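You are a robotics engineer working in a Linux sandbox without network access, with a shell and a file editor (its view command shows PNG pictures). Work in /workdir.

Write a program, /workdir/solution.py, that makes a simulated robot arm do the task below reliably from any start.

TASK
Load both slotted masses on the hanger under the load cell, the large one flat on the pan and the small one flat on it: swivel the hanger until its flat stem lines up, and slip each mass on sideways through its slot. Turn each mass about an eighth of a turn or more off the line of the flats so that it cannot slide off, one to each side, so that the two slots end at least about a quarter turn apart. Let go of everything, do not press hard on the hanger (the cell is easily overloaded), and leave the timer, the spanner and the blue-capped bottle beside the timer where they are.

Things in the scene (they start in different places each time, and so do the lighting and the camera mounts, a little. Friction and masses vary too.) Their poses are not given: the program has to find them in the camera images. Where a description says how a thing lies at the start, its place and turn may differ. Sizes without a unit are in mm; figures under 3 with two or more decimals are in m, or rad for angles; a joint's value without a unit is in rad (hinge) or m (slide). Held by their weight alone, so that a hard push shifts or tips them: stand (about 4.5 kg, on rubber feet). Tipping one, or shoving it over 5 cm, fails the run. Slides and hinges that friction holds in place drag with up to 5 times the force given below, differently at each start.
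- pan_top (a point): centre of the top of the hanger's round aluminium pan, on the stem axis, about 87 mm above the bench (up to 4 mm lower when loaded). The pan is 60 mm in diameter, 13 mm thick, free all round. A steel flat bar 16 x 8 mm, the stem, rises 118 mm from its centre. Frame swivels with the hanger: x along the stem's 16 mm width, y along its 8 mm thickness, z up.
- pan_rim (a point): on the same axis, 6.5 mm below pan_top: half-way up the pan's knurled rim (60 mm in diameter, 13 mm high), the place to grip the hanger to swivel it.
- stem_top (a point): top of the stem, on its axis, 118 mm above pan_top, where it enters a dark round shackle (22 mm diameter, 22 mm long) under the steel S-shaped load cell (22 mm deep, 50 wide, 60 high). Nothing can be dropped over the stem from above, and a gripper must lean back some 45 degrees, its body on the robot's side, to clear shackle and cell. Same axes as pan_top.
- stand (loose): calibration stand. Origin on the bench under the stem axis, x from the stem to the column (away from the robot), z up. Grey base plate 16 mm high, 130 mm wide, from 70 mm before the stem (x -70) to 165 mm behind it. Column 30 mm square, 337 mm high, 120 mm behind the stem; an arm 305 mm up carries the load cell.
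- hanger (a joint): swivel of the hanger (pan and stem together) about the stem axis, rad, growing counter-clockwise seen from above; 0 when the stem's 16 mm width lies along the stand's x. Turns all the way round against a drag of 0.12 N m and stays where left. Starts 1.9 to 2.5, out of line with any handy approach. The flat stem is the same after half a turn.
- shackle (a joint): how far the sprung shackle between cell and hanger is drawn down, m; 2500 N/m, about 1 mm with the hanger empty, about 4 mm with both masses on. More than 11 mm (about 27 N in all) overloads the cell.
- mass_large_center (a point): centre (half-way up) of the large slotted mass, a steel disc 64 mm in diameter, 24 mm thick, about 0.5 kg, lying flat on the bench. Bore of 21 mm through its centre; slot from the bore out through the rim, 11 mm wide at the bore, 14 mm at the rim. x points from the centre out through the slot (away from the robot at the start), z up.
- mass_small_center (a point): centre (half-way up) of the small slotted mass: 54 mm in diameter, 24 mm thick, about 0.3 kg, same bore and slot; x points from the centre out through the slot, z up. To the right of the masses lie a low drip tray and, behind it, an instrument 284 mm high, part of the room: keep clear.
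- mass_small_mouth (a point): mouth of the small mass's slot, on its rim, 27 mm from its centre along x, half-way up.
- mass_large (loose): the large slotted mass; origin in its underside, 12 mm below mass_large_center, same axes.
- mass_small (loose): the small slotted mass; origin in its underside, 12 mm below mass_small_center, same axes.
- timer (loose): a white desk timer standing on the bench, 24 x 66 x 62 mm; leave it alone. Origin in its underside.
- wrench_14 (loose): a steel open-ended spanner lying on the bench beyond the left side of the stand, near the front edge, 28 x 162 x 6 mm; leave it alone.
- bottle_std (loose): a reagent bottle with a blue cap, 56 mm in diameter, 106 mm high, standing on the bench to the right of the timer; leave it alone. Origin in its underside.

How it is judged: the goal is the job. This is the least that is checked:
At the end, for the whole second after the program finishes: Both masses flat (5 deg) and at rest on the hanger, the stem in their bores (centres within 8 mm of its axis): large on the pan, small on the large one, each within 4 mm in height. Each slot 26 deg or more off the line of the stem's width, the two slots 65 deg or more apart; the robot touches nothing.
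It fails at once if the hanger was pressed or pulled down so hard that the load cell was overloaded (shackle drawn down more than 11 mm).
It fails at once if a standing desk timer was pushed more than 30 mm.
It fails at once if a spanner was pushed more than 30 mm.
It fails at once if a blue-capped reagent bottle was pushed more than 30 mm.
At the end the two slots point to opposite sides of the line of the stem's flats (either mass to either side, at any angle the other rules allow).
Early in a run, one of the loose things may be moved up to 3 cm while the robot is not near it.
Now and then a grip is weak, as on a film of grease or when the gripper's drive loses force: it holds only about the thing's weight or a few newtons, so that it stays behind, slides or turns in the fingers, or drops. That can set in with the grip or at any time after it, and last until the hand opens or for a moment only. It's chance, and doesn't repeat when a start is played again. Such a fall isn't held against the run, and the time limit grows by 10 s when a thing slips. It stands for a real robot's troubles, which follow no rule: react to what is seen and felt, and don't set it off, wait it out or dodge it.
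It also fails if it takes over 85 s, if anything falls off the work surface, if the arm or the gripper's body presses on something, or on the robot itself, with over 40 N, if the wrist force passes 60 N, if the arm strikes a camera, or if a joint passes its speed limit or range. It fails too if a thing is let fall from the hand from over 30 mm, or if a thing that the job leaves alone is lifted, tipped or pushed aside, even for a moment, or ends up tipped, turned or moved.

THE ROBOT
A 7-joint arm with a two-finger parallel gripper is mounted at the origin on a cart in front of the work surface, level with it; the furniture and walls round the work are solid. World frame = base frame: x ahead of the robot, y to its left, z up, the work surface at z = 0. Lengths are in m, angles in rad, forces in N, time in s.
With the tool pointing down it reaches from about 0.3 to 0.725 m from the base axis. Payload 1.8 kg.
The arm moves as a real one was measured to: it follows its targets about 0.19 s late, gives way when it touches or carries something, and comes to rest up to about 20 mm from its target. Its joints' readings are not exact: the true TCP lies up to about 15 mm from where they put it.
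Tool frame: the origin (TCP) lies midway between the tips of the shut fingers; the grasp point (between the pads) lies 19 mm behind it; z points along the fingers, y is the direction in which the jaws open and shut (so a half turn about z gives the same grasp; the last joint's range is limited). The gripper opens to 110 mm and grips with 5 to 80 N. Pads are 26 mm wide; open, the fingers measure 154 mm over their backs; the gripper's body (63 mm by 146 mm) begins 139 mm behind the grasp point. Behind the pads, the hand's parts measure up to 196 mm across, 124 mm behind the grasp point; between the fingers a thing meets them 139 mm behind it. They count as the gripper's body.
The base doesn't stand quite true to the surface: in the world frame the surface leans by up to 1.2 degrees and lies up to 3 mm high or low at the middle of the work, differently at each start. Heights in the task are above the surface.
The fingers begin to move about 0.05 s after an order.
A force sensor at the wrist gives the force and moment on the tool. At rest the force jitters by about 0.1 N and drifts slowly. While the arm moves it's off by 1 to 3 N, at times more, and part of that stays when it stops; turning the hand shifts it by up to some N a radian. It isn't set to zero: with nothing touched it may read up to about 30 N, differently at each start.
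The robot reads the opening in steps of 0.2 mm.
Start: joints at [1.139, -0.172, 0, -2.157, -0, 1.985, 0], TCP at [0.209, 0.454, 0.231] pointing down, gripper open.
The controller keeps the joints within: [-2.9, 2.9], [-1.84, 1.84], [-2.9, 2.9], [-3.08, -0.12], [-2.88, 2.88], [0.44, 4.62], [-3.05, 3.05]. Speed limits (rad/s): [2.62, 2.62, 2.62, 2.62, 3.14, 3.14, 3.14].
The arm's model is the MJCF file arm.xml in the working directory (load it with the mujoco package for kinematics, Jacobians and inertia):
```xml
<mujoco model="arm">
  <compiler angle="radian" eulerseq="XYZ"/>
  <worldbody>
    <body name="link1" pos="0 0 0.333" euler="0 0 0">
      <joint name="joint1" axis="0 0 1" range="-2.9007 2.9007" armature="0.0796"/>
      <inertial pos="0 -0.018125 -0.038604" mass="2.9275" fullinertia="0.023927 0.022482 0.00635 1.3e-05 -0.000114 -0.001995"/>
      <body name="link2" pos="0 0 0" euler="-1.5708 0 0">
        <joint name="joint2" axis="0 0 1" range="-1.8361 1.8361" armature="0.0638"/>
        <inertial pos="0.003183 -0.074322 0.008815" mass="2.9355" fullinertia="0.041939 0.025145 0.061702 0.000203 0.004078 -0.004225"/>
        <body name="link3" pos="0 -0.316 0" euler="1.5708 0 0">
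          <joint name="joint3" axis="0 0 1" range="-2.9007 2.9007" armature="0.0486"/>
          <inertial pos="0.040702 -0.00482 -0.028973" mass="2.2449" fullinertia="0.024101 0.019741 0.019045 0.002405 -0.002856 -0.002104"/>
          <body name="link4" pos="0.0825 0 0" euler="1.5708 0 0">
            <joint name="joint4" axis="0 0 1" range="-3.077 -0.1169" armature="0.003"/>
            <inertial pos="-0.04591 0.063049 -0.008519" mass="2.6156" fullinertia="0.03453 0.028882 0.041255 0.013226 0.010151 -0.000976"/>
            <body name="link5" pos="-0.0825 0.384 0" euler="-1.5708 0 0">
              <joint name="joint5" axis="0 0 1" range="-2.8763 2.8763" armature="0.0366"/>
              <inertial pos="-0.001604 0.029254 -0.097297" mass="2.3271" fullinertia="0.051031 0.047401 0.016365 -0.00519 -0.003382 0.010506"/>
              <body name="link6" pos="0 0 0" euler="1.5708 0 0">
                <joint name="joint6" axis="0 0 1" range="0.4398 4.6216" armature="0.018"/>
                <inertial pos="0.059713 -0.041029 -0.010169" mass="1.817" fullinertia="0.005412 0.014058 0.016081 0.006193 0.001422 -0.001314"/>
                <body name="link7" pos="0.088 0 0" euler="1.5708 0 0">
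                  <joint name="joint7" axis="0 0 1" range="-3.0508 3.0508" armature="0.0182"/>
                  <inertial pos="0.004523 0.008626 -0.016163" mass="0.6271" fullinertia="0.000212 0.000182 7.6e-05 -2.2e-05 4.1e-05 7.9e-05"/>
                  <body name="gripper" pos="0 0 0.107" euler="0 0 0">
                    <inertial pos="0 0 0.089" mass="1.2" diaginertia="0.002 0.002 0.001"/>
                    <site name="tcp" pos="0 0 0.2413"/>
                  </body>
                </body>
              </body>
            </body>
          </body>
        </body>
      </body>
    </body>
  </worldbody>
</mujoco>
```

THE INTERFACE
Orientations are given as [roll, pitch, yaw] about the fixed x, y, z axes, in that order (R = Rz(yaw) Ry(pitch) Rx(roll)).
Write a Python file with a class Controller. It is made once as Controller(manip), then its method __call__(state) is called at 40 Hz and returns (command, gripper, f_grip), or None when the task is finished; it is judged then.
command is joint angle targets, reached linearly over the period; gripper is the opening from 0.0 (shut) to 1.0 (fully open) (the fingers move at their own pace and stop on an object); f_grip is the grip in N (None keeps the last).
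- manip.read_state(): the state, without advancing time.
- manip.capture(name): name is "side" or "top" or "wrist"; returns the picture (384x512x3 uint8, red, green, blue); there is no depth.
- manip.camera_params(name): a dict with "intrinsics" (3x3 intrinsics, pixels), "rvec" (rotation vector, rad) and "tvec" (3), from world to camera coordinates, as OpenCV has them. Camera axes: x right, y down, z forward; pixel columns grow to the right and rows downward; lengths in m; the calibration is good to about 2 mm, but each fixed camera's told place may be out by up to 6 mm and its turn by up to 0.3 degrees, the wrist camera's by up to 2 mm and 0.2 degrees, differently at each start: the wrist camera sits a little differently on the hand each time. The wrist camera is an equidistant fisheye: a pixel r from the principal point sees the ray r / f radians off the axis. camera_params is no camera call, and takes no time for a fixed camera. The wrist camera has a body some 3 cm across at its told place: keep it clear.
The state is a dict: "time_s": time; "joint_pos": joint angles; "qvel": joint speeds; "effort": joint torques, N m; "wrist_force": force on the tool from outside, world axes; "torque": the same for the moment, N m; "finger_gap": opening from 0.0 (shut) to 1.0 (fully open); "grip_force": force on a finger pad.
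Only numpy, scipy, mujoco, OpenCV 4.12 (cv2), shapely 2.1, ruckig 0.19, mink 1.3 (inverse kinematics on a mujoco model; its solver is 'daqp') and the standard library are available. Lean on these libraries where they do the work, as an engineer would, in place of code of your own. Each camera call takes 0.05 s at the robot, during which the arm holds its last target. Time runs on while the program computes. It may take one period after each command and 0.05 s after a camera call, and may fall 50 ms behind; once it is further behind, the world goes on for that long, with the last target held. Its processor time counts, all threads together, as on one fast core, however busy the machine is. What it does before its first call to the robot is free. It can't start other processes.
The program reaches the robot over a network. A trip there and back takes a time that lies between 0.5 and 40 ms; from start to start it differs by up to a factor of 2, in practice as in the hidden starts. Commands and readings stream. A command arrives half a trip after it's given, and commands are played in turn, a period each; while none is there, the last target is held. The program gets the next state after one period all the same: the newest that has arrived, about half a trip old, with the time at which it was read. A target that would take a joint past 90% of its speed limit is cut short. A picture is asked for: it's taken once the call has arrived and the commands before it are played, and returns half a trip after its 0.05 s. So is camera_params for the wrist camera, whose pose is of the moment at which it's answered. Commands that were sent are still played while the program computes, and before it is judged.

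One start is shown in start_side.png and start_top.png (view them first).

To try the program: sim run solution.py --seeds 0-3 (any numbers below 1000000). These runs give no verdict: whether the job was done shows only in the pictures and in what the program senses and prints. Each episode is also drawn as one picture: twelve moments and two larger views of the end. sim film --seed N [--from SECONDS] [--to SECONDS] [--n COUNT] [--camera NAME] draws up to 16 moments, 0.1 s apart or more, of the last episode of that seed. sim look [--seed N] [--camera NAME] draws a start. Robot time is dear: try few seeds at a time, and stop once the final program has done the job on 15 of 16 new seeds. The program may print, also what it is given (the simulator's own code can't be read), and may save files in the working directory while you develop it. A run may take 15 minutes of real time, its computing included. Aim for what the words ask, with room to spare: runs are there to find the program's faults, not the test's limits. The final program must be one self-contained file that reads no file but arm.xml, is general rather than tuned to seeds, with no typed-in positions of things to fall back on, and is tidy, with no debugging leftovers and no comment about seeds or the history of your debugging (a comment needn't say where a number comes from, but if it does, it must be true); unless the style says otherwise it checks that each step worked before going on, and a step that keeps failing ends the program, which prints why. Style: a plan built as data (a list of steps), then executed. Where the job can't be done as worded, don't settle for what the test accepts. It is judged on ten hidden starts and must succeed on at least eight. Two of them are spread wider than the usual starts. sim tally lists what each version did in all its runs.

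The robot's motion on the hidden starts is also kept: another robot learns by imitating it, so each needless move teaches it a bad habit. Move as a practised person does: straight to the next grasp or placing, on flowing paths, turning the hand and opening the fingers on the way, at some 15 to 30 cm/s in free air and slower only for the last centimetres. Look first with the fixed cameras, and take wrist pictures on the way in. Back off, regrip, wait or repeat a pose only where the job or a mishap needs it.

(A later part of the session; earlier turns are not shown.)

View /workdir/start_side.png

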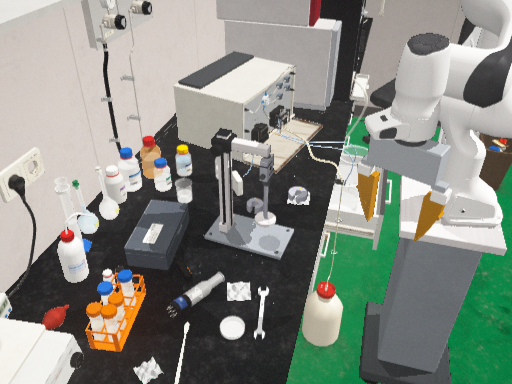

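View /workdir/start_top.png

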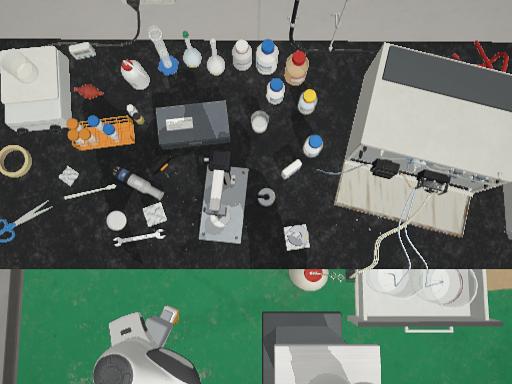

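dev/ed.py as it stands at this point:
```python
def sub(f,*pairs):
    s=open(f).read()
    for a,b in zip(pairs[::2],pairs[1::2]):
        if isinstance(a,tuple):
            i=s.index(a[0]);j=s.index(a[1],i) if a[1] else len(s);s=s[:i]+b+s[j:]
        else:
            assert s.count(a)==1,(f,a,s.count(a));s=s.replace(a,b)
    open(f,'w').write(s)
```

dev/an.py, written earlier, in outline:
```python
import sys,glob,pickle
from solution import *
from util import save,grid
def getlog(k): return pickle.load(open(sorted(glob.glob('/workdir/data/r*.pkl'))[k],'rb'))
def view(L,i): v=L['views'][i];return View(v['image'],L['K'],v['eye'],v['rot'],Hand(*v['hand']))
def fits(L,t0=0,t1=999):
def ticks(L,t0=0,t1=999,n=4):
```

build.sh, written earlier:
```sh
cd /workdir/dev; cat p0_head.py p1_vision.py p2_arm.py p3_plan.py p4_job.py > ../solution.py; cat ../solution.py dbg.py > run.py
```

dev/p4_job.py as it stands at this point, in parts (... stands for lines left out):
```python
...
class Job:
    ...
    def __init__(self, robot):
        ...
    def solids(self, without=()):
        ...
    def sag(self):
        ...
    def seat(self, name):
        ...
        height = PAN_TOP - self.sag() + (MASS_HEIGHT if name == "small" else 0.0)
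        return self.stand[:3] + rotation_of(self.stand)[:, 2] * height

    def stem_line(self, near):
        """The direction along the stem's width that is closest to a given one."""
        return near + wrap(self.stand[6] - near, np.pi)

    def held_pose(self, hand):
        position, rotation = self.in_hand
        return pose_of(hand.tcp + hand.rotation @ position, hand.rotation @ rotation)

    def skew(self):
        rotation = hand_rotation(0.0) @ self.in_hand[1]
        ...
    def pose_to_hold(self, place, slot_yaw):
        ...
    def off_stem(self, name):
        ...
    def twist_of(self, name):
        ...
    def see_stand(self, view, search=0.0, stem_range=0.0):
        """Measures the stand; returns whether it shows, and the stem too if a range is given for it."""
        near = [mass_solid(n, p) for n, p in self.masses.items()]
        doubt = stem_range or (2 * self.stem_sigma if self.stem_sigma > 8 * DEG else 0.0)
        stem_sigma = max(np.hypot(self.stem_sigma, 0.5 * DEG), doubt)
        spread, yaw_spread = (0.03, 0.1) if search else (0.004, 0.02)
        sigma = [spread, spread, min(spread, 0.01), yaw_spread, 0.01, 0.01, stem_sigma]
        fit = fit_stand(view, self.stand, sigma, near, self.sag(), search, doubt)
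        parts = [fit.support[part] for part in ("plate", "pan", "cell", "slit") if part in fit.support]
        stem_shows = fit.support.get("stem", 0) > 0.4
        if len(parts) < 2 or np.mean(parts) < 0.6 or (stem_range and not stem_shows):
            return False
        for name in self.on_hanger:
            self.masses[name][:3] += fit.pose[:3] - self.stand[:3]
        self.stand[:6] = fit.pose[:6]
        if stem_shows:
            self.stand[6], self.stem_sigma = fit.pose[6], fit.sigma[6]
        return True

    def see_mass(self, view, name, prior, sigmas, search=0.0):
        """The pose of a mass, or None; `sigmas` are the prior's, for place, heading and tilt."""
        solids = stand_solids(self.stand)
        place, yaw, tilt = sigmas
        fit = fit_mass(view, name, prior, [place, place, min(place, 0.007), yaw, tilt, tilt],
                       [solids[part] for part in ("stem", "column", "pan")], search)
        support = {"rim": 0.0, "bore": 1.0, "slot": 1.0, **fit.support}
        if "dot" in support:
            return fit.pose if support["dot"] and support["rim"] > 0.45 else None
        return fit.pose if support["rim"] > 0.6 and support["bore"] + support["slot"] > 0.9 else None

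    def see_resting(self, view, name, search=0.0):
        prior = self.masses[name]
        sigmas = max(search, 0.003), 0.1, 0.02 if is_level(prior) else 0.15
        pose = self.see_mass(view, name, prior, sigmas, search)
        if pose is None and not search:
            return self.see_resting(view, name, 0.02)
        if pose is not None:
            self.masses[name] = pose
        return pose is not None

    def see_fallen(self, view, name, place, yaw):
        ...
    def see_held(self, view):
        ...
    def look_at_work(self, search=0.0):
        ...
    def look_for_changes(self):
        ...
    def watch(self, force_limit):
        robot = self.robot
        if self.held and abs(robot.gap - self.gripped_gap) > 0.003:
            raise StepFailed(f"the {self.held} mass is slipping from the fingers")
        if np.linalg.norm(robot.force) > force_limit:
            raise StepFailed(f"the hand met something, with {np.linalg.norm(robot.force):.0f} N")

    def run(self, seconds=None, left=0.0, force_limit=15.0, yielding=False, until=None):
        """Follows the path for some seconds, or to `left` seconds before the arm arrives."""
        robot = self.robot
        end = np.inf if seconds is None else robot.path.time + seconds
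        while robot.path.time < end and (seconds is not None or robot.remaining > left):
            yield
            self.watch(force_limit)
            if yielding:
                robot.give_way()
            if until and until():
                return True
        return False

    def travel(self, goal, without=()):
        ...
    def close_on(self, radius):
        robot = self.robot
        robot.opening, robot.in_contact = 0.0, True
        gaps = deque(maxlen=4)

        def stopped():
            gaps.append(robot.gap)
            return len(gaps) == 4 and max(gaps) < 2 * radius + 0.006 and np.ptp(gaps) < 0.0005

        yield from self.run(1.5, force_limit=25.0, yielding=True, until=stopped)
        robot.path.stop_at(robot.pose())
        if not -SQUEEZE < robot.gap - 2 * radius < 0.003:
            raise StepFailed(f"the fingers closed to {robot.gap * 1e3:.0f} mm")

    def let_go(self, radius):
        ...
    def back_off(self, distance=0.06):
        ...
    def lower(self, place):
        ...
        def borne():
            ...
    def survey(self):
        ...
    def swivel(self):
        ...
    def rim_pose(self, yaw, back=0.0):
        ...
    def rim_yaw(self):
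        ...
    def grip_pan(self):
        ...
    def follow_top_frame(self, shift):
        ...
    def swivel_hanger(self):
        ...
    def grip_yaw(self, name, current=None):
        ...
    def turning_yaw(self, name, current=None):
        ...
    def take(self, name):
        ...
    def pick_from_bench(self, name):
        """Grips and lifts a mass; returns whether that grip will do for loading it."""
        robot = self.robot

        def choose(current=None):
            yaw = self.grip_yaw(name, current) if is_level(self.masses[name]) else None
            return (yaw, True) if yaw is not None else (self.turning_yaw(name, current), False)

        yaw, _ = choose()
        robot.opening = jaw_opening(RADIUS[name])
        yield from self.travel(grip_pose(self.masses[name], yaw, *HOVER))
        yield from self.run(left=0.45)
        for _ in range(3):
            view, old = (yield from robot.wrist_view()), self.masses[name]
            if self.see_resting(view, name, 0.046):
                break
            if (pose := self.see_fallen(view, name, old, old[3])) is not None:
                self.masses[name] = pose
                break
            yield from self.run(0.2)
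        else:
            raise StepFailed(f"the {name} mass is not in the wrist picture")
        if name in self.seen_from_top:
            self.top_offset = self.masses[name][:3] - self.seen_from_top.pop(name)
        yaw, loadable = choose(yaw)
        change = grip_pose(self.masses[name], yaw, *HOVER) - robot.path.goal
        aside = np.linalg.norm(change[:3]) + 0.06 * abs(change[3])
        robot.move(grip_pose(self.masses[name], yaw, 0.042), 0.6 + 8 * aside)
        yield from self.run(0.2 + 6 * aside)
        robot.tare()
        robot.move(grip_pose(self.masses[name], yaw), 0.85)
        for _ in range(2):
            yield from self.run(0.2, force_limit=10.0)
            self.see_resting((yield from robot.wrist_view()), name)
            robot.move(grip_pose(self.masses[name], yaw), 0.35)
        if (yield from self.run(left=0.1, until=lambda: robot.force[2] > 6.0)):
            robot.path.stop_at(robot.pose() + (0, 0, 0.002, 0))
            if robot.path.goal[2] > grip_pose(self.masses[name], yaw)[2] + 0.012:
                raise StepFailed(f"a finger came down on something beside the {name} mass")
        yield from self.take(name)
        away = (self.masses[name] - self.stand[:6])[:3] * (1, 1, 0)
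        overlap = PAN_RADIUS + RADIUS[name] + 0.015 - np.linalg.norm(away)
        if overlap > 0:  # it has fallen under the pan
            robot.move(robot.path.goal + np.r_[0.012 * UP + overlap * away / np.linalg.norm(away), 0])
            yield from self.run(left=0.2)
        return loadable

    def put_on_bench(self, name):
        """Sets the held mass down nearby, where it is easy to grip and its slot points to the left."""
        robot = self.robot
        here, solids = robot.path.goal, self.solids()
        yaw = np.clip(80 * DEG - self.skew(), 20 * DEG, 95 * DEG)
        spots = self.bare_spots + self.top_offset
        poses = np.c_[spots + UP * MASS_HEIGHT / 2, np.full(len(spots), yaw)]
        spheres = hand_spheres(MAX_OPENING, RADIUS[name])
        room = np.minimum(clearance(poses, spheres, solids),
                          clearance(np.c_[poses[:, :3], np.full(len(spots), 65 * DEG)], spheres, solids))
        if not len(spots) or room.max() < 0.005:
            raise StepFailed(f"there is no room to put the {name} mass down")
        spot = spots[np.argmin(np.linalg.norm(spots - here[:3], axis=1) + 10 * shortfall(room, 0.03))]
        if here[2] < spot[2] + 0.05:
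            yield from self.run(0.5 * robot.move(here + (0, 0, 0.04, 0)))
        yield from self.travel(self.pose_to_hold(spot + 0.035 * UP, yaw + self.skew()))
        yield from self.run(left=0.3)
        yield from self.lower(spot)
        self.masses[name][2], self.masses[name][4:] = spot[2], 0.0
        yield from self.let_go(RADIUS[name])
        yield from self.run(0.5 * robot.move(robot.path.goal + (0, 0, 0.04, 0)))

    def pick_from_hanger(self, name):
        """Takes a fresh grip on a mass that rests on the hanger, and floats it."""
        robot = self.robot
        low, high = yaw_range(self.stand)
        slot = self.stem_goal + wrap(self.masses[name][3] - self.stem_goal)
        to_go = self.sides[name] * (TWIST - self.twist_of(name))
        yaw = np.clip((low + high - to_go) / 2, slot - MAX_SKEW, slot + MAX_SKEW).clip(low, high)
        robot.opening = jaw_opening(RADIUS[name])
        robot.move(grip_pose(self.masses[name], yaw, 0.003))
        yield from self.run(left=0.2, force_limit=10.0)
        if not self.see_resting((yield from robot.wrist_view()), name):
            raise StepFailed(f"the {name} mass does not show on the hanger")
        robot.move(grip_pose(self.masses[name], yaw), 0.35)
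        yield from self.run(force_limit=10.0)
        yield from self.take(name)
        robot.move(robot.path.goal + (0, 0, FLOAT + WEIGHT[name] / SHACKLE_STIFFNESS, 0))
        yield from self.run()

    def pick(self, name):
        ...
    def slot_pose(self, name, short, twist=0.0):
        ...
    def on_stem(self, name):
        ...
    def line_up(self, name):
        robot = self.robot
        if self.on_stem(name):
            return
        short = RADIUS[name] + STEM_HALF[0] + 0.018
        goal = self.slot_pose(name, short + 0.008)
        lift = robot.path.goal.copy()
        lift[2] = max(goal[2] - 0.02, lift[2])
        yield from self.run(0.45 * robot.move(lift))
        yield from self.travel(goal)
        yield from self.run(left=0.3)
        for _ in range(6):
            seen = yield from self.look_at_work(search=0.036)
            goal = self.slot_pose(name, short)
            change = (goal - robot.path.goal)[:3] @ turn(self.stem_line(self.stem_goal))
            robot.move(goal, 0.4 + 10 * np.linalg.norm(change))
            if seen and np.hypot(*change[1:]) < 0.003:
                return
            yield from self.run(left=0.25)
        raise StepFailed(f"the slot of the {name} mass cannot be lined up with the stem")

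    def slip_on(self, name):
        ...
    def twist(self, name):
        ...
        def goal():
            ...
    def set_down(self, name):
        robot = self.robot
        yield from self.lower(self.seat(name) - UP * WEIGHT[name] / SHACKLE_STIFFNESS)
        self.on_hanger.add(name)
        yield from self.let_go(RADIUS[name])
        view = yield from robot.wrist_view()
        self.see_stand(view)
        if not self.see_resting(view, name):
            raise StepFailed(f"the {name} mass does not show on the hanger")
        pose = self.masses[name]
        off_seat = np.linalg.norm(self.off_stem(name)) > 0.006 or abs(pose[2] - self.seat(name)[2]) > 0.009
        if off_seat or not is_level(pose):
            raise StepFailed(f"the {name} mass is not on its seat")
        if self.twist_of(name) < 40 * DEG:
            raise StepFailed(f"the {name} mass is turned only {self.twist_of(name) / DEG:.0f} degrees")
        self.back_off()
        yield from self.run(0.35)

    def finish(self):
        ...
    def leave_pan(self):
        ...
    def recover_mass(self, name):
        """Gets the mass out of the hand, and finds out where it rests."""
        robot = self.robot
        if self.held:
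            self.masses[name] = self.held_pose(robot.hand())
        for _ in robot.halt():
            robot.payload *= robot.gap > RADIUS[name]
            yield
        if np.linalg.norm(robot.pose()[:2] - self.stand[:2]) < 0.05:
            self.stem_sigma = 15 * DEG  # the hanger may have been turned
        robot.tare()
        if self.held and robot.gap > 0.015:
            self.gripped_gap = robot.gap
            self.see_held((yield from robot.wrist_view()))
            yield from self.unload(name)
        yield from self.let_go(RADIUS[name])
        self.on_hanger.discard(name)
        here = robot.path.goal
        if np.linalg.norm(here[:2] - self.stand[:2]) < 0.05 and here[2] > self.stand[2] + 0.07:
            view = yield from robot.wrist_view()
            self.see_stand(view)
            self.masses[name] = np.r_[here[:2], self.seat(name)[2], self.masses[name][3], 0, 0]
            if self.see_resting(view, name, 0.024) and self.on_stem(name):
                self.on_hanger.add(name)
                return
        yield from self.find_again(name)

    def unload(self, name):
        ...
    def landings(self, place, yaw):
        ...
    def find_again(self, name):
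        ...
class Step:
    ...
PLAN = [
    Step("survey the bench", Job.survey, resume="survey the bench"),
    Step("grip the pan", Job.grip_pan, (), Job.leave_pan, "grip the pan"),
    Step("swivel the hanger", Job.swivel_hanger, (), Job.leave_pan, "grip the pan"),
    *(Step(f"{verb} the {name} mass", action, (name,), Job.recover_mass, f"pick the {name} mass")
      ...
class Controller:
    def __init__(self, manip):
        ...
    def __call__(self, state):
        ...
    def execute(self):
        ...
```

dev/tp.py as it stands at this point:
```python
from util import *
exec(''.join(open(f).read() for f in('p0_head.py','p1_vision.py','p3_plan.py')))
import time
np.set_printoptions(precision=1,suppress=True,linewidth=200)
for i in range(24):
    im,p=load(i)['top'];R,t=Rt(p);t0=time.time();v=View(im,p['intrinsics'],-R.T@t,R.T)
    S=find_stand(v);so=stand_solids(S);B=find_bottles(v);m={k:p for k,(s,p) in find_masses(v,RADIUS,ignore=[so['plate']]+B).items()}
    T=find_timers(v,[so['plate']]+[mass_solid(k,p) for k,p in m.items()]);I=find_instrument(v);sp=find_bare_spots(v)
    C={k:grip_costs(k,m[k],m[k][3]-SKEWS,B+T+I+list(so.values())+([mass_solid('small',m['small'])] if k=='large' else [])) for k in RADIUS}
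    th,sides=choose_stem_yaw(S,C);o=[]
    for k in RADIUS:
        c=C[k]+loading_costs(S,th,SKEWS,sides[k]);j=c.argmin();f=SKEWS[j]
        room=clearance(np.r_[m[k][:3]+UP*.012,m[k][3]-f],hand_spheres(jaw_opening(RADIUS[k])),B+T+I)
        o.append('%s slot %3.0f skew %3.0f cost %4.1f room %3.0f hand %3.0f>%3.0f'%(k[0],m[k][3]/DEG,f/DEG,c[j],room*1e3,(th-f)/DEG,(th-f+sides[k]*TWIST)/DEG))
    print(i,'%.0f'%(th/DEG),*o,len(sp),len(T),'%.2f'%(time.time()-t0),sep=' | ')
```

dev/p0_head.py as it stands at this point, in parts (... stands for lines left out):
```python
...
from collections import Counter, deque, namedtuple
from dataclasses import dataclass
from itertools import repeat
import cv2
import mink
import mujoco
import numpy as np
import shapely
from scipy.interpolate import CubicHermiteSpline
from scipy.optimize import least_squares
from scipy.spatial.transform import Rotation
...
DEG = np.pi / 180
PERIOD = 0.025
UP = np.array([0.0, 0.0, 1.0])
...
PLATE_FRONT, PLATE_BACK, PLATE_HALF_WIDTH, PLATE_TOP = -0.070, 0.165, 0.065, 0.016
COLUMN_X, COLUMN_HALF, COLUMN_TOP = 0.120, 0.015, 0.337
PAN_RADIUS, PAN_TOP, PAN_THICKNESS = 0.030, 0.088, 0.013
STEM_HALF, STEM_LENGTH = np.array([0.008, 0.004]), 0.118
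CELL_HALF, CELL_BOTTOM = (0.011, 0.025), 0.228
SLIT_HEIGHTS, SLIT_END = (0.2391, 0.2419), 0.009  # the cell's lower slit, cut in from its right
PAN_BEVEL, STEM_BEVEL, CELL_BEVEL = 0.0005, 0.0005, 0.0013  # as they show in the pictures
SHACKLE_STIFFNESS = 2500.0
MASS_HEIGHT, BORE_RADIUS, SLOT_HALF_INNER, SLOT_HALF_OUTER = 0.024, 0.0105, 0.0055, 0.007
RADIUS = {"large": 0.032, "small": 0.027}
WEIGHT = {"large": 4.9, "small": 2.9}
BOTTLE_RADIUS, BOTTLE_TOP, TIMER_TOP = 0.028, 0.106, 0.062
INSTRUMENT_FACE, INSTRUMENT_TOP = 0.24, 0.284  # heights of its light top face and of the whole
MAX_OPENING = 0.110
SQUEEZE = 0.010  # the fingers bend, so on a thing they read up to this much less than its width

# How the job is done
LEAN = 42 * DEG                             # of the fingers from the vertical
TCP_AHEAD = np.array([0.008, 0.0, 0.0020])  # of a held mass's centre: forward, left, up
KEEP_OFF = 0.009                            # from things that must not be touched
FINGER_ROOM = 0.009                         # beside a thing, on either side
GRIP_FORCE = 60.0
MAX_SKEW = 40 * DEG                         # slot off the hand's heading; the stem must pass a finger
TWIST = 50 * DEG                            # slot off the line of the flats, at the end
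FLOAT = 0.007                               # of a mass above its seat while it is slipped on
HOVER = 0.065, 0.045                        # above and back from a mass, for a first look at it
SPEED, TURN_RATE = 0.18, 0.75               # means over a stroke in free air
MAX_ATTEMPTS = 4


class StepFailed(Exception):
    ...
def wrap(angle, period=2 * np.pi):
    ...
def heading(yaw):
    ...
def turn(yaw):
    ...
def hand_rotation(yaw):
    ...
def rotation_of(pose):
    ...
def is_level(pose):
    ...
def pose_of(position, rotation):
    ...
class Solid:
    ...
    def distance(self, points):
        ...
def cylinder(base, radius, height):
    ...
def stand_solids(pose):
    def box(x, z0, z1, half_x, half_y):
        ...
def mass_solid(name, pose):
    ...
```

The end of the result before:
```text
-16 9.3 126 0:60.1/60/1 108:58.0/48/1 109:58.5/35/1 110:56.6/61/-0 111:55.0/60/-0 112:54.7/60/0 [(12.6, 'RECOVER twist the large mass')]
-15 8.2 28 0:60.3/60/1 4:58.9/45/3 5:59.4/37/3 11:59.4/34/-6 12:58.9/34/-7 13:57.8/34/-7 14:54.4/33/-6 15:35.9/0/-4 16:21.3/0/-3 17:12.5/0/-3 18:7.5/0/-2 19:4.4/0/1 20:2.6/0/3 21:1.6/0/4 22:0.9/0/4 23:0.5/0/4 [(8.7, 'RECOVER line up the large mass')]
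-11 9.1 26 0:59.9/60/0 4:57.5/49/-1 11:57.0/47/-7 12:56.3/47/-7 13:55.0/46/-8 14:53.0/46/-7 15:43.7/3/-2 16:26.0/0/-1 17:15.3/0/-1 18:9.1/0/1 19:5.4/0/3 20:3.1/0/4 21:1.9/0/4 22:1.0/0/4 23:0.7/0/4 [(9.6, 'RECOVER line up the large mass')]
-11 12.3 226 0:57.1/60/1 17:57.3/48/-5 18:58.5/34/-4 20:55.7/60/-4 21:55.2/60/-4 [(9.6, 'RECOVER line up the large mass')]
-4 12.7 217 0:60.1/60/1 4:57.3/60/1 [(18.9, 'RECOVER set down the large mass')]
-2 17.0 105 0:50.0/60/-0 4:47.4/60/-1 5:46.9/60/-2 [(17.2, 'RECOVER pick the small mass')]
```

```bash
cd /workdir/dev; python - <<'E'
from ed import sub
sub('p4_job.py','abs(robot.gap - self.gripped_gap) > 0.003:','abs(robot.gap - self.gripped_gap) > SETTLING:',
('        if "dot" in support:','    def see_resting'),'''        rim, inner = support["rim"], support["bore"] + support["slot"]
        if "dot" in support:
            shows = rim > 0.45 if support["dot"] else rim > 0.75 and inner > 1.6
        else:
            shows = rim > 0.6 and inner > 0.9
        return fit.pose if shows else None

''',
'''        if name in self.seen_from_top:
            self.top_offset = self.masses[name][:3] - self.seen_from_top.pop(name)
''','''        from_top = self.seen_from_top.pop(name, None)
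        if from_top is not None:
            self.top_offset = self.masses[name][:3] - from_top
''',
'''        yield from self.take(name)
        away =''','''        yield from self.take(name)
        if from_top is not None:
            self.top_offset[2] = self.masses[name][2]
        away =''')
sub('p0_head.py','less than its width\n','less than its width\nSETTLING = 0.0042  # the reading may change by this much in a sound grip\n')
E
cat > inj.py <<'E'


_C2=Controller
class Controller(_C2):
    todo=list(INJECT);until=-1;op=0
    def __call__(s,st):
        c=super().__call__(st)
        if c is None: return c
        t=st['time_s'];t0,name=LOG['steps'][-1]
        if s.todo and name.startswith(s.todo[0][0]) and t-t0>s.todo[0][1]:
            s.until=t+s.todo.pop(0)[2];s.op=st['finger_gap']+.014/.11;print('inject',round(t,2),name,s.robot.pose()*1e3)
        if t<s.until: return c[0],max(s.op,c[1]),c[2]
        return c
E
cat > inj.sh <<'E'
cd /workdir; (cat dev/run.py; echo "INJECT=$2"; cat dev/inj.py) > dev/runi.py; sim run dev/runi.py --seeds $1
E
cd ..; sh dev/build.sh; sh dev/inj.sh 14 "[('swivel',0.5,1.0),('line up the large',0.9,0.2),('slip on the small',0.75,0.2)]"
```

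```text
seed 14: ran (36.02 s, 0.53 s of it while the program computed)
  peaks (forces smoothed over 0.04 s; joint_speed as a share of its limit): {'wrist_N': 10.75, 'joint_speed': 0.76}
  printed:
    inject 5.12 swivel the hanger [ 499.5  289.8   71.4 1375.9]
    6.2 s, swivel the hanger: the stem is 46 degrees out of line
    inject 14.35 line up the large mass [ 516.1  179.1   99.2 1594.8]
    14.5 s, line up the large mass: the large mass is slipping from the fingers
    inject 27.66 slip on the small mass [498.  262.9 126.1 932.2]
    27.8 s, slip on the small mass: the small mass is slipping from the fingers
    Both masses are loaded; slots off the flats, in degrees: large -42, small +47.
    data/r1799217711.39.pkl 0.0 0.4 4.6 6.2 6.5 9.2 10.9 13.4 14.5 16.2 18.2 18.8 20.4 21.7 22.7 25.4 26.9 27.8 28.8 31.0 31.0 31.0 33.1 34.0
seed 14 drawn, picture: /workdir/pics/film_47_14.png
1 run
```

```bash
cd /workdir/dev; python -c "
from an import *
L=getlog(-1);print(L['steps']);fits(L,13,40);ticks(L,27,34,4)
idx=[i for i,v in enumerate(L['views']) if 14<v['t']<17 or 27<v['t']];print(idx);pics(L,idx[:12],n=4)"
```

View /tmp/z0.png

```text
[(0.0083, 'survey the bench'), (0.3917, 'grip the pan'), (4.5917, 'swivel the hanger'), (6.1833, 'RECOVER swivel the hanger'), (6.5083, 'grip the pan'), (9.2417, 'swivel the hanger'), (10.95, 'pick the large mass'), (13.45, 'line up the large mass'), (14.5417, 'RECOVER line up the large mass'), (16.1583, 'pick the large mass'), (18.1583, 'line up the large mass'), (18.775, 'slip on the large mass'), (20.35, 'twist the large mass'), (21.7167, 'set down the large mass'), (22.7083, 'pick the small mass'), (25.4333, 'line up the small mass'), (26.85, 'slip on the small mass'), (27.7583, 'RECOVER slip on the small mass'), (28.825, 'pick the small mass'), (30.9667, 'line up the small mass'), (30.9667, 'slip on the small mass'), (30.9667, 'twist the small mass'), (33.0583, 'set down the small mass'), (33.975, 'stand clear')]
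11 13.45 pick the lar large [565.1 141.2  -0.4] [85.4 -1.1 -0.7]  bore:1.0 rim:1.0 slot:0.8 dot:1.0 
12 14.52 line up the  large [506.  205.4  89.4] [89.7 -0.6 -0.5]  bore:0.3 rim:0.4 slot:0.8 dot:1.0 inhand [-15.9   1.    5.7]
12 14.52 line up the  large [505.6 205.7  84.3] [89.9 -1.1 -0.8] S bore:0.7 rim:1.0 slot:0.8 dot:1.0 inhand [-19.1   0.6   9.8]
12 14.52 line up the  stand [500.5 280.7  -4.6] [ 7.7 -1.3 -0.7 91.5]  cell f:1.0 pan:0.8 plate:1.0 stem:0.6 stem f:0.7 rel [77.   6.2] tw -1.6
13 16.16 RECOVER line large [494.  257.    7.8] [90.8 -0.   0. ] S bore:1.0 rim:0.9 slot:0.9 dot:1.0 
13 16.16 RECOVER line large [494.3 256.    9.5] [90.9 -0.2 -0.1] S bore:1.0 rim:0.9 slot:0.9 dot:1.0 
13 16.16 RECOVER line large [494.  259.2   6.7] [90.6  3.1 -0.2] S bore:1.0 rim:0.9 slot:0.8 dot:1.0 
14 16.38 pick the lar large [494.4 255.9   9.4] [90.6 -0.1  0. ] S bore:1.0 rim:0.9 slot:1.0 dot:1.0 
15 16.84 pick the lar large [494.9 256.1  10.6] [90.6 -0.2  0.1]  bore:1.0 rim:1.0 dot:1.0 
16 17.09 pick the lar large [495.  256.5  11.2] [90.6 -0.3  0.1]  bore:0.8 rim:1.0 dot:1.0 
17 17.76 pick the lar large [494.3 257.   11.4] [90.6 -0.5  0. ]  bore:0.8 rim:1.0 dot:1.0 
18 18.77 line up the  large [491.  213.7  81.8] [91.4 -0.2 -0.2]  bore:0.5 rim:1.0 slot:0.6 dot:1.0 inhand [-14.6  -0.1   4.4]
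18 18.77 line up the  stand [499.5 282.1  -5.1] [ 7.9 -1.4 -0.6 93.2]  cell f:1.0 pan:0.8 plate:1.0 stem:0.8 stem f:0.7 rel [70.3 -9.4] tw -1.7
19 19.17 slip on the  large [500.5 226.8  91.3] [92.4  0.1  0.2]  bore:0.7 rim:0.8 slot:0.2 dot:1.0 inhand [-14.6  -0.    4.3]
19 19.17 slip on the  stand [500.2 281.7  -3.8] [ 7.8 -1.4 -0.6 93.7]  cell:0.9 cell f:1.0 pan:0.8 plate:1.0 slit:1.0 stem:0.8 rel [57.2 -1.1] tw -1.3
20 19.56 slip on the  large [499.7 249.5  91.6] [94.1  0.3  0. ]  bore:0.8 rim:0.8 slot:0.9 dot:1.0 inhand [-14.8  -0.    4.1]
20 19.56 slip on the  stand [500.4 281.7  -3.6] [ 7.8 -1.4 -0.6 93.9]  cell f:1.0 pan:1.0 plate:1.0 slit:1.0 stem:0.9 rel [34.4 -2.1] tw 0.2
21 19.95 slip on the  large [499.  274.3  91.1] [94.3  1.4  0.2]  bore:0.8 rim:1.0 dot:1.0 inhand [-16.3   0.2   3.7]
21 19.95 slip on the  stand [500.8 281.7  -3. ] [ 7.8 -1.4 -0.7 94.2]  cell:0.9 cell f:1.0 plate:1.0 slit:1.0 stem:0.8 rel [ 9.7 -1.4] tw 0.1
22 20.35 slip on the  large [499.3 285.   91.9] [94.5  1.3  0.3]  bore:0.8 rim:1.0 slot:1.0 dot:1.0 inhand [-16.6   0.4   3.7]
22 20.35 slip on the  stand [500.8 282.5  -3.3] [ 7.7 -1.4 -0.7 94.4]  cell:1.0 cell f:1.0 plate:1.0 slit:1.0 stem:0.9 rel [-0.3 -0.3] tw 0.1
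23 21.72 twist the la large [500.3 285.1  92.5] [44.9  1.1 -0.9]  bore:0.9 rim:0.7 dot:1.0 inhand [-17.    0.3   3.7]
23 21.72 twist the la stand [499.8 283.8  -1.2] [ 7.7 -1.  -0.6 93.9]  cell:1.0 cell f:1.0 plate:1.0 slit:1.0 stem:0.9 rel [-0.9  1.4] tw -49.0
24 22.41 set down the stand [499.6 283.9  -1.6] [ 7.7 -1.  -0.6 93.5]  cell:1.0 cell f:1.0 plate:1.0 slit:1.0 stem:0.9 
24 22.41 set down the large [499.6 285.3  84. ] [42.6  0.6 -0.8]  bore:1.0 rim:0.9 dot:1.0 
25 24.00 pick the sma small [580.4  36.   -0.6] [98.6  0.   0.2] S bore:0.9 rim:0.9 slot:1.0 dot:1.0 
26 24.52 pick the sma small [580.5  34.6   0.5] [98.7 -0.1  0.3]  bore:0.8 rim:0.9 slot:0.8 dot:1.0 
27 24.77 pick the sma small [580.7  35.    0.6] [98.7 -0.5  0.4]  bore:0.9 rim:0.9 slot:0.8 dot:1.0 
28 25.43 pick the sma small [580.8  35.6   0.8] [98.5 -0.5  0.4]  bore:0.9 rim:0.9 slot:0.9 dot:1.0 
29 26.85 line up the  small [504.3 219.8 113.9] [94.2 -0.2  0.6]  bore:0.9 rim:0.9 slot:0.8 dot:1.0 inhand [-14.9   0.3   4.9]
29 26.85 line up the  stand [499.3 282.3  -2.8] [ 7.6 -1.1 -0.5 93.4]  cell:1.0 cell f:1.0 plate:1.0 slit:1.0 stem:1.0 rel [64.9  1.3] tw 0.9
30 27.24 slip on the  small [500.2 231.  114. ] [93.5 -0.2  0.5]  bore:0.7 rim:0.9 slot:0.7 dot:1.0 inhand [-14.9   0.3   4.9]
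30 27.24 slip on the  stand [499.2 282.8  -2.5] [ 7.6 -1.  -0.5 93.2]  cell:0.9 cell f:1.0 plate:1.0 slit:1.0 stem:0.9 rel [53.8 -1.2] tw 0.3
31 27.63 slip on the  small [498.5 257.9 114.4] [93.4 -0.2  0.6]  bore:0.9 rim:0.9 slot:0.9 dot:1.0 inhand [-14.8   0.2   5. ]
31 27.63 slip on the  stand [499.4 282.7  -1.8] [ 7.6 -1.  -0.6 93.2]  cell:1.0 cell f:1.0 plate:0.9 slit:1.0 stem:0.8 rel [26.7 -1.3] tw 0.2
32 28.82 RECOVER slip stand [499.4 283.   -1.5] [ 7.8 -1.1 -0.6 83.5]  cell:0.9 cell f:1.0 plate:0.8 slit:1.0 stem:0.8 
32 28.82 RECOVER slip small [497.  286.8 105.6] [47.   0.1  0. ] S bore:0.8 rim:0.9 dot:1.0 
33 29.82 pick the sma small [499.6 286.4 107.6] [54.9  0.4  0.2]  bore:0.9 rim:0.9 slot:0.4 dot:1.0 
34 30.57 pick the sma small [499.6 286.2 107.7] [55.   0.5  0.1]  bore:0.9 rim:1.0 slot:0.4 dot:1.0 
35 33.06 twist the sm small [499.5 282.7 108.2] [132.8  -0.8   0.6]  bore:0.5 rim:0.7 dot:1.0 inhand [-14.4  -0.2   4.7]
35 33.06 twist the sm stand [501.4 282.1  -3.6] [ 7.6 -1.4 -0.8 84.1]  cell:0.9 cell f:1.0 plate:1.0 slit:1.0 stem:0.3 rel [ 1.3 -1.8] tw 48.7
36 33.67 set down the stand [501.2 281.9  -3.8] [ 7.8 -1.5 -0.8 84.1]  cell:1.0 cell f:1.0 plate:1.0 slit:1.0 stem:0.5 
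36 33.67 set down the small [500.1 283.4 105. ] [131.   -0.5   0.8]  bore:0.6 rim:0.9 dot:1.0 
27.02 slip on th [500.  224.7 126.5  53.7] err [-1.7 -1.2 -0.4 -0. ] F [ 0.8 -1.5 -0.6] gap 47.2 gf 60
27.12 slip on th [500.1 227.2 126.1  53.6] err [-1.3 -2.2 -0.4 -0.1] F [ 1.5 -2.5 -0.2] gap 47.2 gf 60
27.29 slip on th [499.1 238.8 125.1  53.6] err [-1.6  1.2 -0.7  0.1] F [ 1.7 -1.8 -0.1] gap 47.2 gf 60
27.39 slip on th [498.5 245.6 125.2  53.7] err [-1.9  3.  -0.6  0.2] F [ 2.1 -1.4 -0.8] gap 47.2 gf 60
27.49 slip on th [498.3 252.  125.7  53.6] err [-1.6  3.4 -0.3  0.2] F [ 1.5 -1.2 -0.8] gap 47.2 gf 60
27.66 slip on th [498.  262.9 126.1  53.4] err [-1.2  2.9 -0.1  0.1] F [ 1.3 -1.5 -0.1] gap 47.2 gf 60
27.76 RECOVER sl [497.7 269.3 126.1  53.4] err [-1.2  2.9 -0.1  0.1] F [ 0.3 -0.8  0.4] gap 52.1 gf 2
27.86 RECOVER sl [499.6 276.  129.5  53.3] err [0.9 7.  3.2 0. ] F [ 0.  -0.5  2.2] gap 60.1 gf 0
27.96 RECOVER sl [502.  279.9 133.   53.2] err [ 3.7  2.8  6.3 -0. ] F [0.8 0.3 2.8] gap 56.3 gf 0
28.06 RECOVER sl [503.8 278.5 133.8  53. ] err [ 5.5  1.5  7.1 -0.3] F [-2.8  0.1  5.3] gap 22.8 gf 41
28.16 RECOVER sl [497.3 284.9 130.8  53.9] err [-1.   7.8  4.1  0.7] F [-3.9 -2.7  8.7] gap 5.6 gf 59
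28.26 RECOVER sl [497.9 284.4 131.4  53.9] err [-1.4  7.   3.3  0.7] F [-5.2 -0.8  9. ] gap 5.4 gf 59
28.36 RECOVER sl [497.8 284.2 131.9  53.9] err [-5.3  5.9 -1.   0.9] F [-5.4 -0.5  9.1] gap 5.4 gf 59
28.46 RECOVER sl [497.7 284.2 131.8  53.9] err [-6.1  5.6 -2.1  0.9] F [0. 0. 0.] gap 5.4 gf 59
28.56 RECOVER sl [497.8 284.2 131.9  53.8] err [-6.   5.7 -2.   0.9] F [ 1.4  0.8 -1.2] gap 10.5 gf 6
28.66 RECOVER sl [497.5 286.9 132.4  53.7] err [-6.3  8.3 -1.5  0.8] F [-1.3  4.  -1.6] gap 44.1 gf 3
28.76 RECOVER sl [503.2 279.  132.   52.6] err [-0.6  0.5 -1.8 -0.3] F [ 4.7  1.2 -5.4] gap 68.3 gf 0
28.93 pick the s [505.3 275.3 132.   52.2] err [ 1.5 -3.2 -1.8 -0.7] F [ 4.6 -0.  -5.3] gap 71.9 gf 1
29.02 pick the s [504.8 275.  131.4  51.6] err [ 1.1 -3.7 -2.2 -0.6] F [ 4.9 -0.7 -4.6] gap 71.9 gf 0
29.12 pick the s [503.7 275.5 129.7  49.1] err [ 0.5 -3.9 -2.9 -1. ] F [ 5.  -0.9 -4.8] gap 71.9 gf 0
29.23 pick the s [502.2 276.5 127.2  44.8] err [-0.1 -3.9 -3.7 -1.4] F [ 5.9 -2.2 -4.7] gap 71.9 gf 0
29.32 pick the s [500.8 278.2 125.2  39.4] err [-0.4 -3.5 -3.6 -1.7] F [ 5.6 -1.5 -5.4] gap 71.9 gf 0
29.43 pick the s [499.2 280.  123.5  33.6] err [-0.8 -3.1 -2.9 -1.8] F [ 5.5 -0.4 -6.5] gap 71.9 gf 0
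29.52 pick the s [498.4 281.7 122.3  28.4] err [-0.5 -2.9 -1.9 -1.7] F [ 5.2 -0.5 -5.7] gap 71.9 gf 0
29.62 pick the s [497.6 282.9 121.3  24.4] err [-0.3 -2.9 -0.9 -1.4] F [ 5.  -0.6 -4.8] gap 71.9 gf 0
29.73 pick the s [497.  283.4 120.4  22.1] err [-0.4 -3.1 -0.7 -1. ] F [ 4.9  0.7 -5.2] gap 71.9 gf 0
29.90 pick the s [497.5 282.7 119.5  21.1] err [ 0.5 -4.2 -1.1 -0.7] F [ 5.1 -0.6 -5.3] gap 71.9 gf 0
30.00 pick the s [498.6 281.7 119.4  21. ] err [ 0.8 -5.  -0.9 -0.8] F [ 4.9 -0.8 -5.5] gap 71.9 gf 0
30.10 pick the s [499.9 282.1 119.   21.1] err [ 0.8 -4.3 -0.8 -0.6] F [ 5.2 -0.5 -5.7] gap 71.9 gf 0
30.20 pick the s [500.2 283.3 119.   21.3] err [ 0.5 -3.1 -0.6 -0.4] F [ 5.4 -0.6 -5.4] gap 71.9 gf 0
30.30 pick the s [500.2 283.7 119.3  21.4] err [ 0.6 -2.7 -0.3 -0.4] F [ 0.  -0.1 -0.1] gap 71.4 gf 0
30.40 pick the s [499.7 285.3 118.9  21.6] err [ 0.  -1.  -0.7 -0.2] F [-1.5  2.1  0.3] gap 48.1 gf 60
30.50 pick the s [499.5 285.7 118.9  21.6] err [0. 0. 0. 0.] F [-0.3  0.2  0.6] gap 47.9 gf 60
30.67 pick the s [498.7 285.2 117.3  21.1] err [-0.8 -0.5 -1.8 -0.5] F [0.6 0.7 2.1] gap 47.9 gf 60
30.77 pick the s [499.5 285.7 121.3  21.5] err [ 0.   0.  -0.7 -0.2] F [ 0.3  0.3 -3.3] gap 47.7 gf 60
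30.87 pick the s [499.6 286.  126.2  21.6] err [0.2 0.3 0.2 0. ] F [-0.3  0.3 -2.8] gap 47.7 gf 60
30.97 twist the  [498.9 285.6 126.5  21.6] err [-0.6 -0.1 -0.6  0. ] F [-0.   0.5 -2.9] gap 47.7 gf 60
31.07 twist the  [498.4 285.2 125.7  21.6] err [-1.  -0.5 -1.3  0. ] F [-0.2  0.2 -3.4] gap 47.7 gf 60
31.17 twist the  [498.5 285.4 125.8  21.7] err [-0.9 -0.4 -1.2 -0. ] F [ 0.1  0.2 -3.1] gap 47.7 gf 60
31.27 twist the  [498.3 285.2 125.4  22. ] err [-0.8 -0.5 -1.4 -0. ] F [-0.2  0.9 -3.5] gap 47.7 gf 60
31.37 twist the  [497.9 285.1 124.9  23.3] err [-1.  -0.7 -1.7  0.2] F [-0.4  0.7 -3.7] gap 47.7 gf 60
31.47 twist the  [497.8 285.  124.5  25.4] err [-1.2 -0.8 -2.   0.5] F [-0.3  0.8 -3. ] gap 47.7 gf 60
31.57 twist the  [497.5 284.9 124.4  28.6] err [-1.4 -0.9 -2.2  0.7] F [-0.5  0.6 -2.9] gap 47.7 gf 60
31.67 twist the  [497.5 284.7 124.7  32.7] err [-1.3 -1.1 -1.8  0.9] F [-0.6  0.6 -3.5] gap 47.7 gf 60
31.77 twist the  [497.5 284.5 124.7  37.7] err [-1.2 -1.3 -1.7  1.2] F [ 0.1  0.3 -4.2] gap 47.7 gf 60
31.87 twist the  [497.5 284.3 124.9  43.6] err [-1.2 -1.6 -1.1  1.4] F [-0.4  1.4 -4.5] gap 47.7 gf 60
31.97 twist the  [496.8 284.1 124.5  50. ] err [-1.8 -1.7 -1.2  1.6] F [-0.1 -0.6 -4. ] gap 47.7 gf 60
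32.07 twist the  [496.2 284.6 124.9  56.8] err [-2.3 -1.2 -0.3  1.7] F [-0.5 -0.2 -5.1] gap 47.7 gf 60
32.17 twist the  [496.2 285.1 125.   63.8] err [-2.1 -0.6  0.   1.8] F [ 0.1 -0.8 -3.7] gap 47.7 gf 60
32.27 twist the  [496.  285.4 123.7  70.6] err [-2.4 -0.2 -0.9  1.8] F [ 0.4 -1.6 -4.9] gap 47.7 gf 60
32.37 twist the  [496.  284.9 121.7  77.1] err [-2.2 -0.7 -2.7  1.7] F [ 0.6  0.6 -2.5] gap 47.7 gf 60
32.47 twist the  [496.  284.5 119.5  83.1] err [-2.2 -1.1 -4.9  1.5] F [-0.1  1.1 -3.1] gap 47.7 gf 60
32.57 twist the  [496.6 284.3 118.5  88.2] err [-1.6 -1.2 -6.   1.3] F [ 0.5  0.9 -3.3] gap 47.7 gf 60
32.67 twist the  [497.2 283.8 118.1  92.5] err [-0.9 -1.7 -6.3  1.1] F [ 0.   0.3 -3.4] gap 47.7 gf 60
32.77 twist the  [498.  283.3 118.5  95.8] err [ 0.  -2.3 -5.7  0.8] F [-0.2  1.5 -4. ] gap 47.7 gf 60
32.87 twist the  [498.9 282.8 119.   98. ] err [ 0.9 -2.8 -4.8  0.5] F [ 0.7  0.7 -4.5] gap 47.7 gf 60
32.97 twist the  [499.5 282.5 119.2  99.4] err [ 1.4 -3.2 -4.4  0.2] F [ 1.4  0.5 -3.7] gap 47.7 gf 60
33.13 set down t [499.9 282.4 119.  100.1] err [ 1.8 -3.3 -4.6 -0. ] F [ 0.7  0.4 -3.6] gap 47.7 gf 60
33.23 set down t [500.  282.4 118.8 100.2] err [ 1.6 -3.1 -4.6 -0. ] F [ 0.3  0.4 -3.5] gap 47.7 gf 60
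33.33 set down t [500.  282.3 117.9 100.1] err [ 0.9 -3.  -4.5 -0.1] F [ 0.2  0.2 -3.3] gap 47.7 gf 60
33.43 set down t [499.9 282.5 116.2 100.2] err [ 0.4 -2.7  0.  -0. ] F [-0.   0.4 -2.2] gap 47.7 gf 60
33.53 set down t [500.1 282.7 115.2 100.2] err [ 0.6 -2.4 -1.  -0. ] F [-0.3  0.1 -0.4] gap 52.8 gf 1
33.70 set down t [500.5 282.4 115.  100.1] err [ 1.1 -2.7 -1.2 -0.1] F [ 0.  -0.2  0.1] gap 71.4 gf 0
33.80 set down t [500.5 282.5 114.9 100.1] err [ 0.9 -2.  -1.4 -0.1] F [-0.1  0.2  0. ] gap 71.9 gf 0
33.90 set down t [501.8 275.7 115.  100.1] err [ 1.1 -2.4 -2.6 -0.1] F [-0.3  1.  -0.6] gap 71.9 gf 0
34.00 stand clea [504.3 259.7 117.6 100.1] err [ 1.2 -4.8 -2.7 -0.1] F [ 1.9  1.4 -0.7] gap 71.9 gf 0
[12, 13, 14, 15, 30, 31, 32, 33, 34, 35, 36]
```

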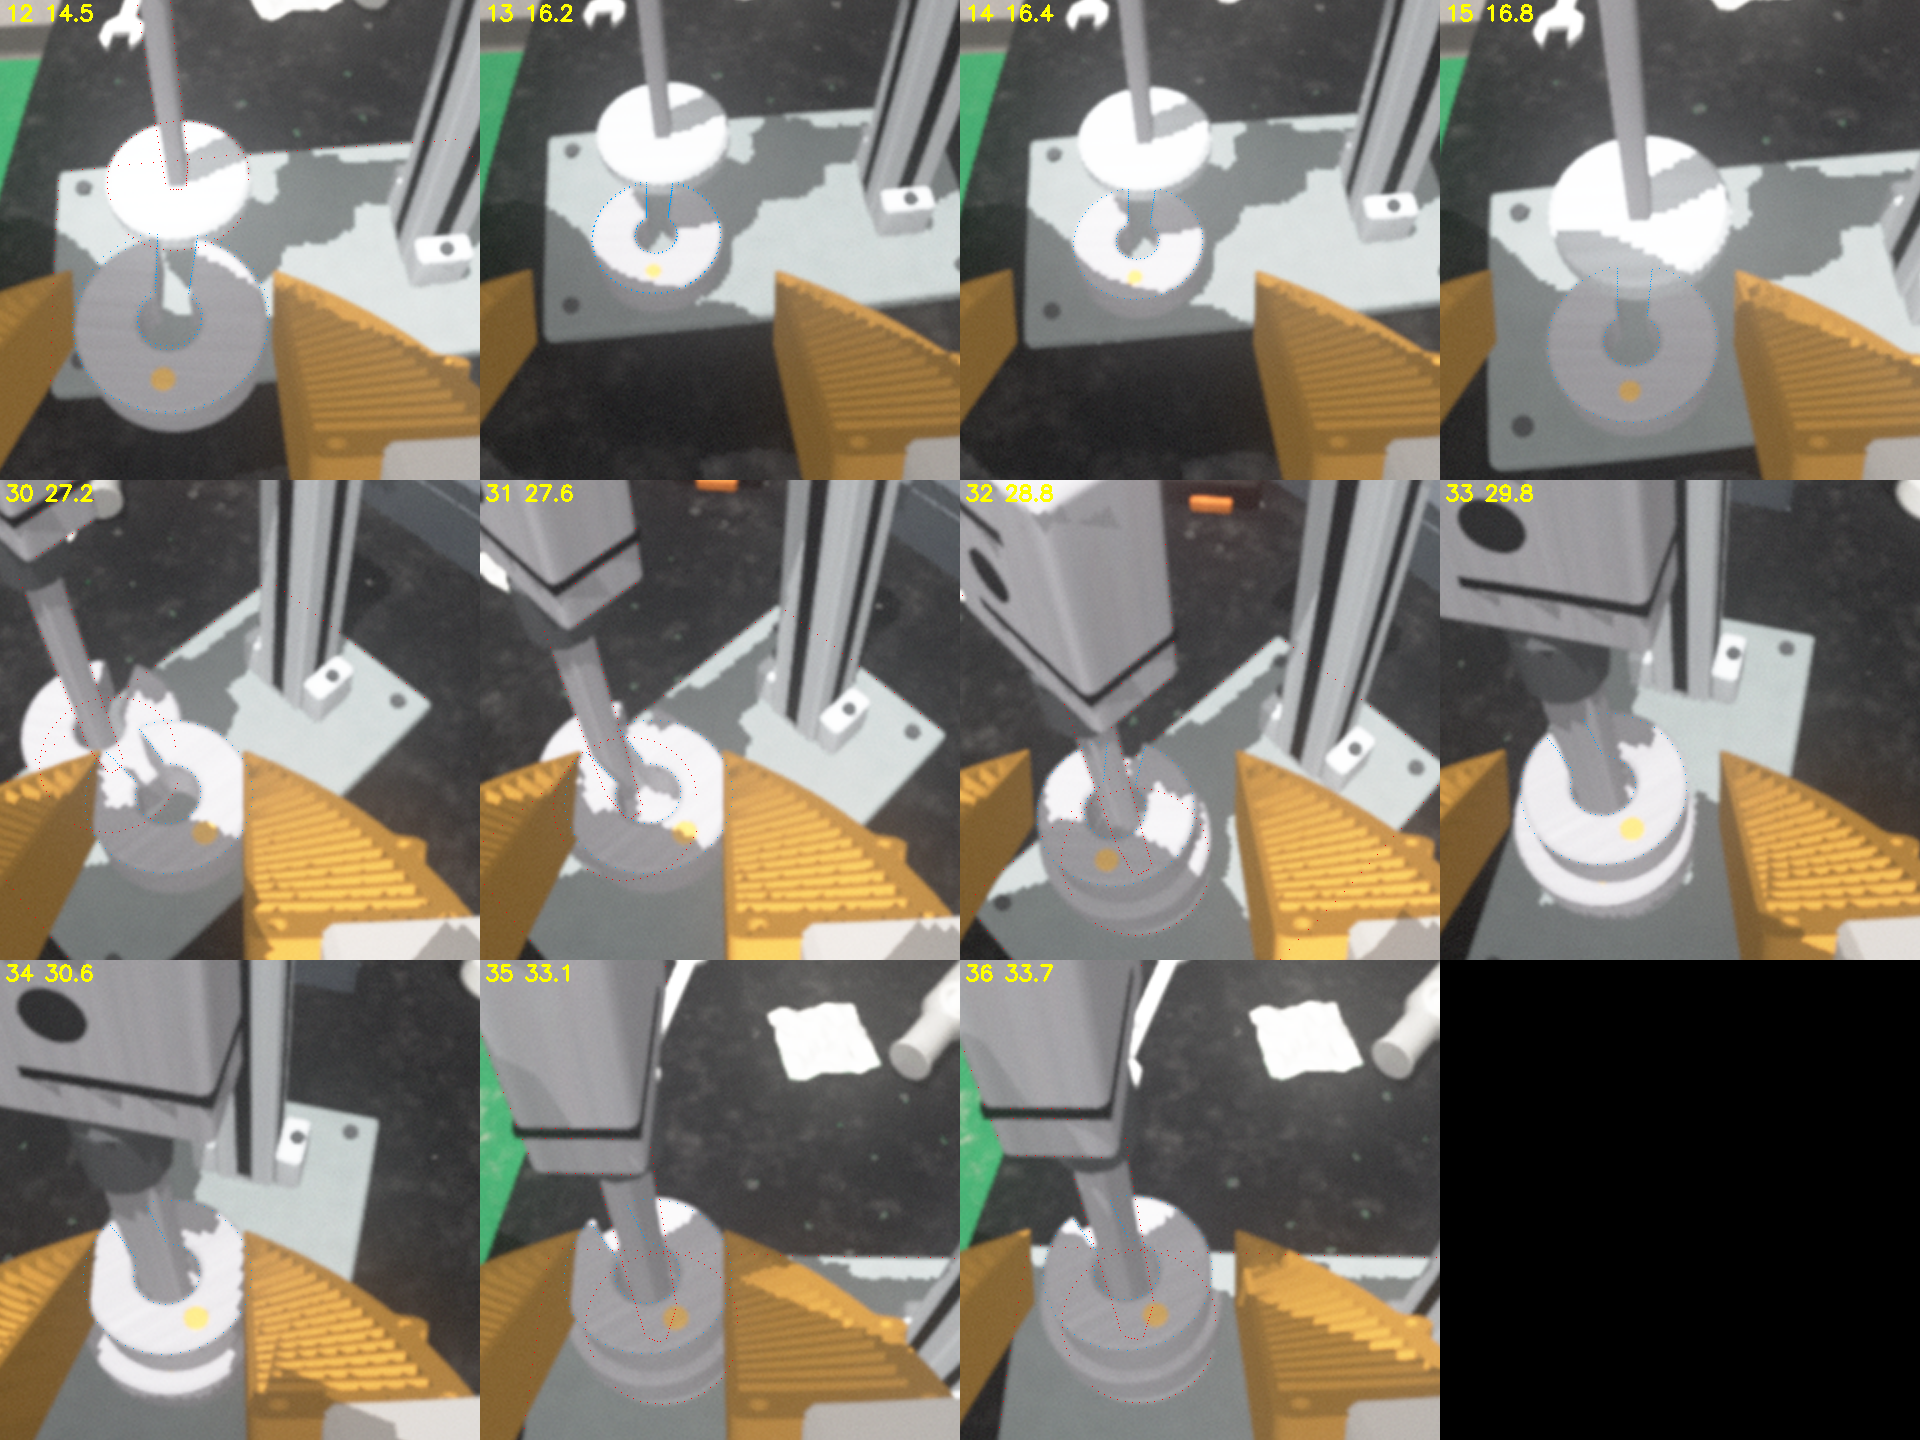

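```bash
cd /workdir/dev; python - <<'E'
from ed import sub
sub('p4_job.py','robot.opening, robot.in_contact = 0.0, True','robot.opening, robot.in_contact = 2 * radius - OVERTRAVEL, True',
('        for _ in robot.halt():','        if np.linalg.norm(robot.pose()[:2] - self.stand[:2]) < 0.05:'),'''        for _ in robot.halt():
            robot.payload *= self.holds(name)
            yield
''',
'if self.held and robot.gap > 0.015:','if self.holds(name):',
'''        yield from self.let_go(RADIUS[name])
        self.on_hanger.discard(name)
''','''        yield from self.let_go(RADIUS[name])
        robot.tare()
        self.on_hanger.discard(name)
''',
'''    def held_pose(self''','''    def holds(self, name):
        return self.held == name and self.robot.gap > 2 * RADIUS[name] - OVERTRAVEL + 0.002

    def held_pose(self''',
('        for name in self.on_hanger:\n            self.masses[name][:3] +=','        return True'),'''        if stem_shows:
            self.stem_sigma = fit.sigma[6]
        else:
            fit.pose[6] = self.stand[6]
        for name in self.on_hanger:
            self.masses[name][:4] += (fit.pose - self.stand)[[0, 1, 2, 6]]
        self.stand = fit.pose
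''',
('        short = RADIUS[name] + STEM_HALF[0] + 0.018','        lift = robot'),'''        short = RADIUS[name] + PAN_RADIUS + 0.004
        goal = self.slot_pose(name, short)
''',
('            goal = self.slot_pose(name, short)\n            change','            yield from self.run(left=0.25)\n        raise'),'''            goal, along = self.slot_pose(name, short), turn(self.stem_line(self.stem_goal))
            change, to_go = (goal - robot.path.goal)[:3] @ along, (goal - robot.pose())[:3] @ along
            lined_up = seen and np.hypot(*change[1:]) < 0.003 and abs(to_go[1]) < 0.008 and to_go[2] < 0.004
            robot.move(self.slot_pose(name, short - 0.008 * lined_up), 0.4 + 10 * np.linalg.norm(change))
            if lined_up:
                return
''','            yield from self.run(left=0.25)\n        raise StepFailed(f"the slot','            yield from self.run(left=0.3)\n        raise StepFailed(f"the slot')
sub('p0_head.py','GRIP_FORCE = 60.0\n','GRIP_FORCE = 60.0\nOVERTRAVEL = 0.020                          # of the jaws: emptied, they stop short of the stem\n')
E
cd ..; sh dev/build.sh; sh dev/inj.sh 16 "[('line up the large',0.55,0.1),('slip on the large',0.6,0.1),('twist the small',0.6,0.1)]"
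```

```text
seed 16: ran (37.75 s, 0.4 s of it while the program computed)
  peaks (forces smoothed over 0.04 s; joint_speed as a share of its limit): {'wrist_N': 8.78, 'joint_speed': 0.61}
  printed:
    inject 8.77 line up the large mass [666.  135.   91.8 576.4]
    8.9 s, line up the large mass: the large mass is slipping from the fingers
    inject 13.66 slip on the large mass [552.1 291.3 107.7 848. ]
    13.8 s, slip on the large mass: the large mass is slipping from the fingers
    inject 30.1 twist the small mass [ 558.6  335.   130.8 1142.9]
    30.2 s, twist the small mass: the small mass is slipping from the fingers
    31.0 s, twist the small mass: the small mass is slipping from the fingers
    Both masses are loaded; slots off the flats, in degrees: large +49, small -50.
    data/r1799217879.51.pkl 0.0 0.2 4.0 5.8 8.2 8.9 10.4 11.9 13.0 13.8 16.3 18.7 19.8 21.4 22.7 23.7 26.4 27.9 29.5 30.2 31.0 31.6 33.6 33.6 33.6 34.6 35.7
seed 16 drawn, picture: /workdir/pics/film_48_16.png
1 run
```

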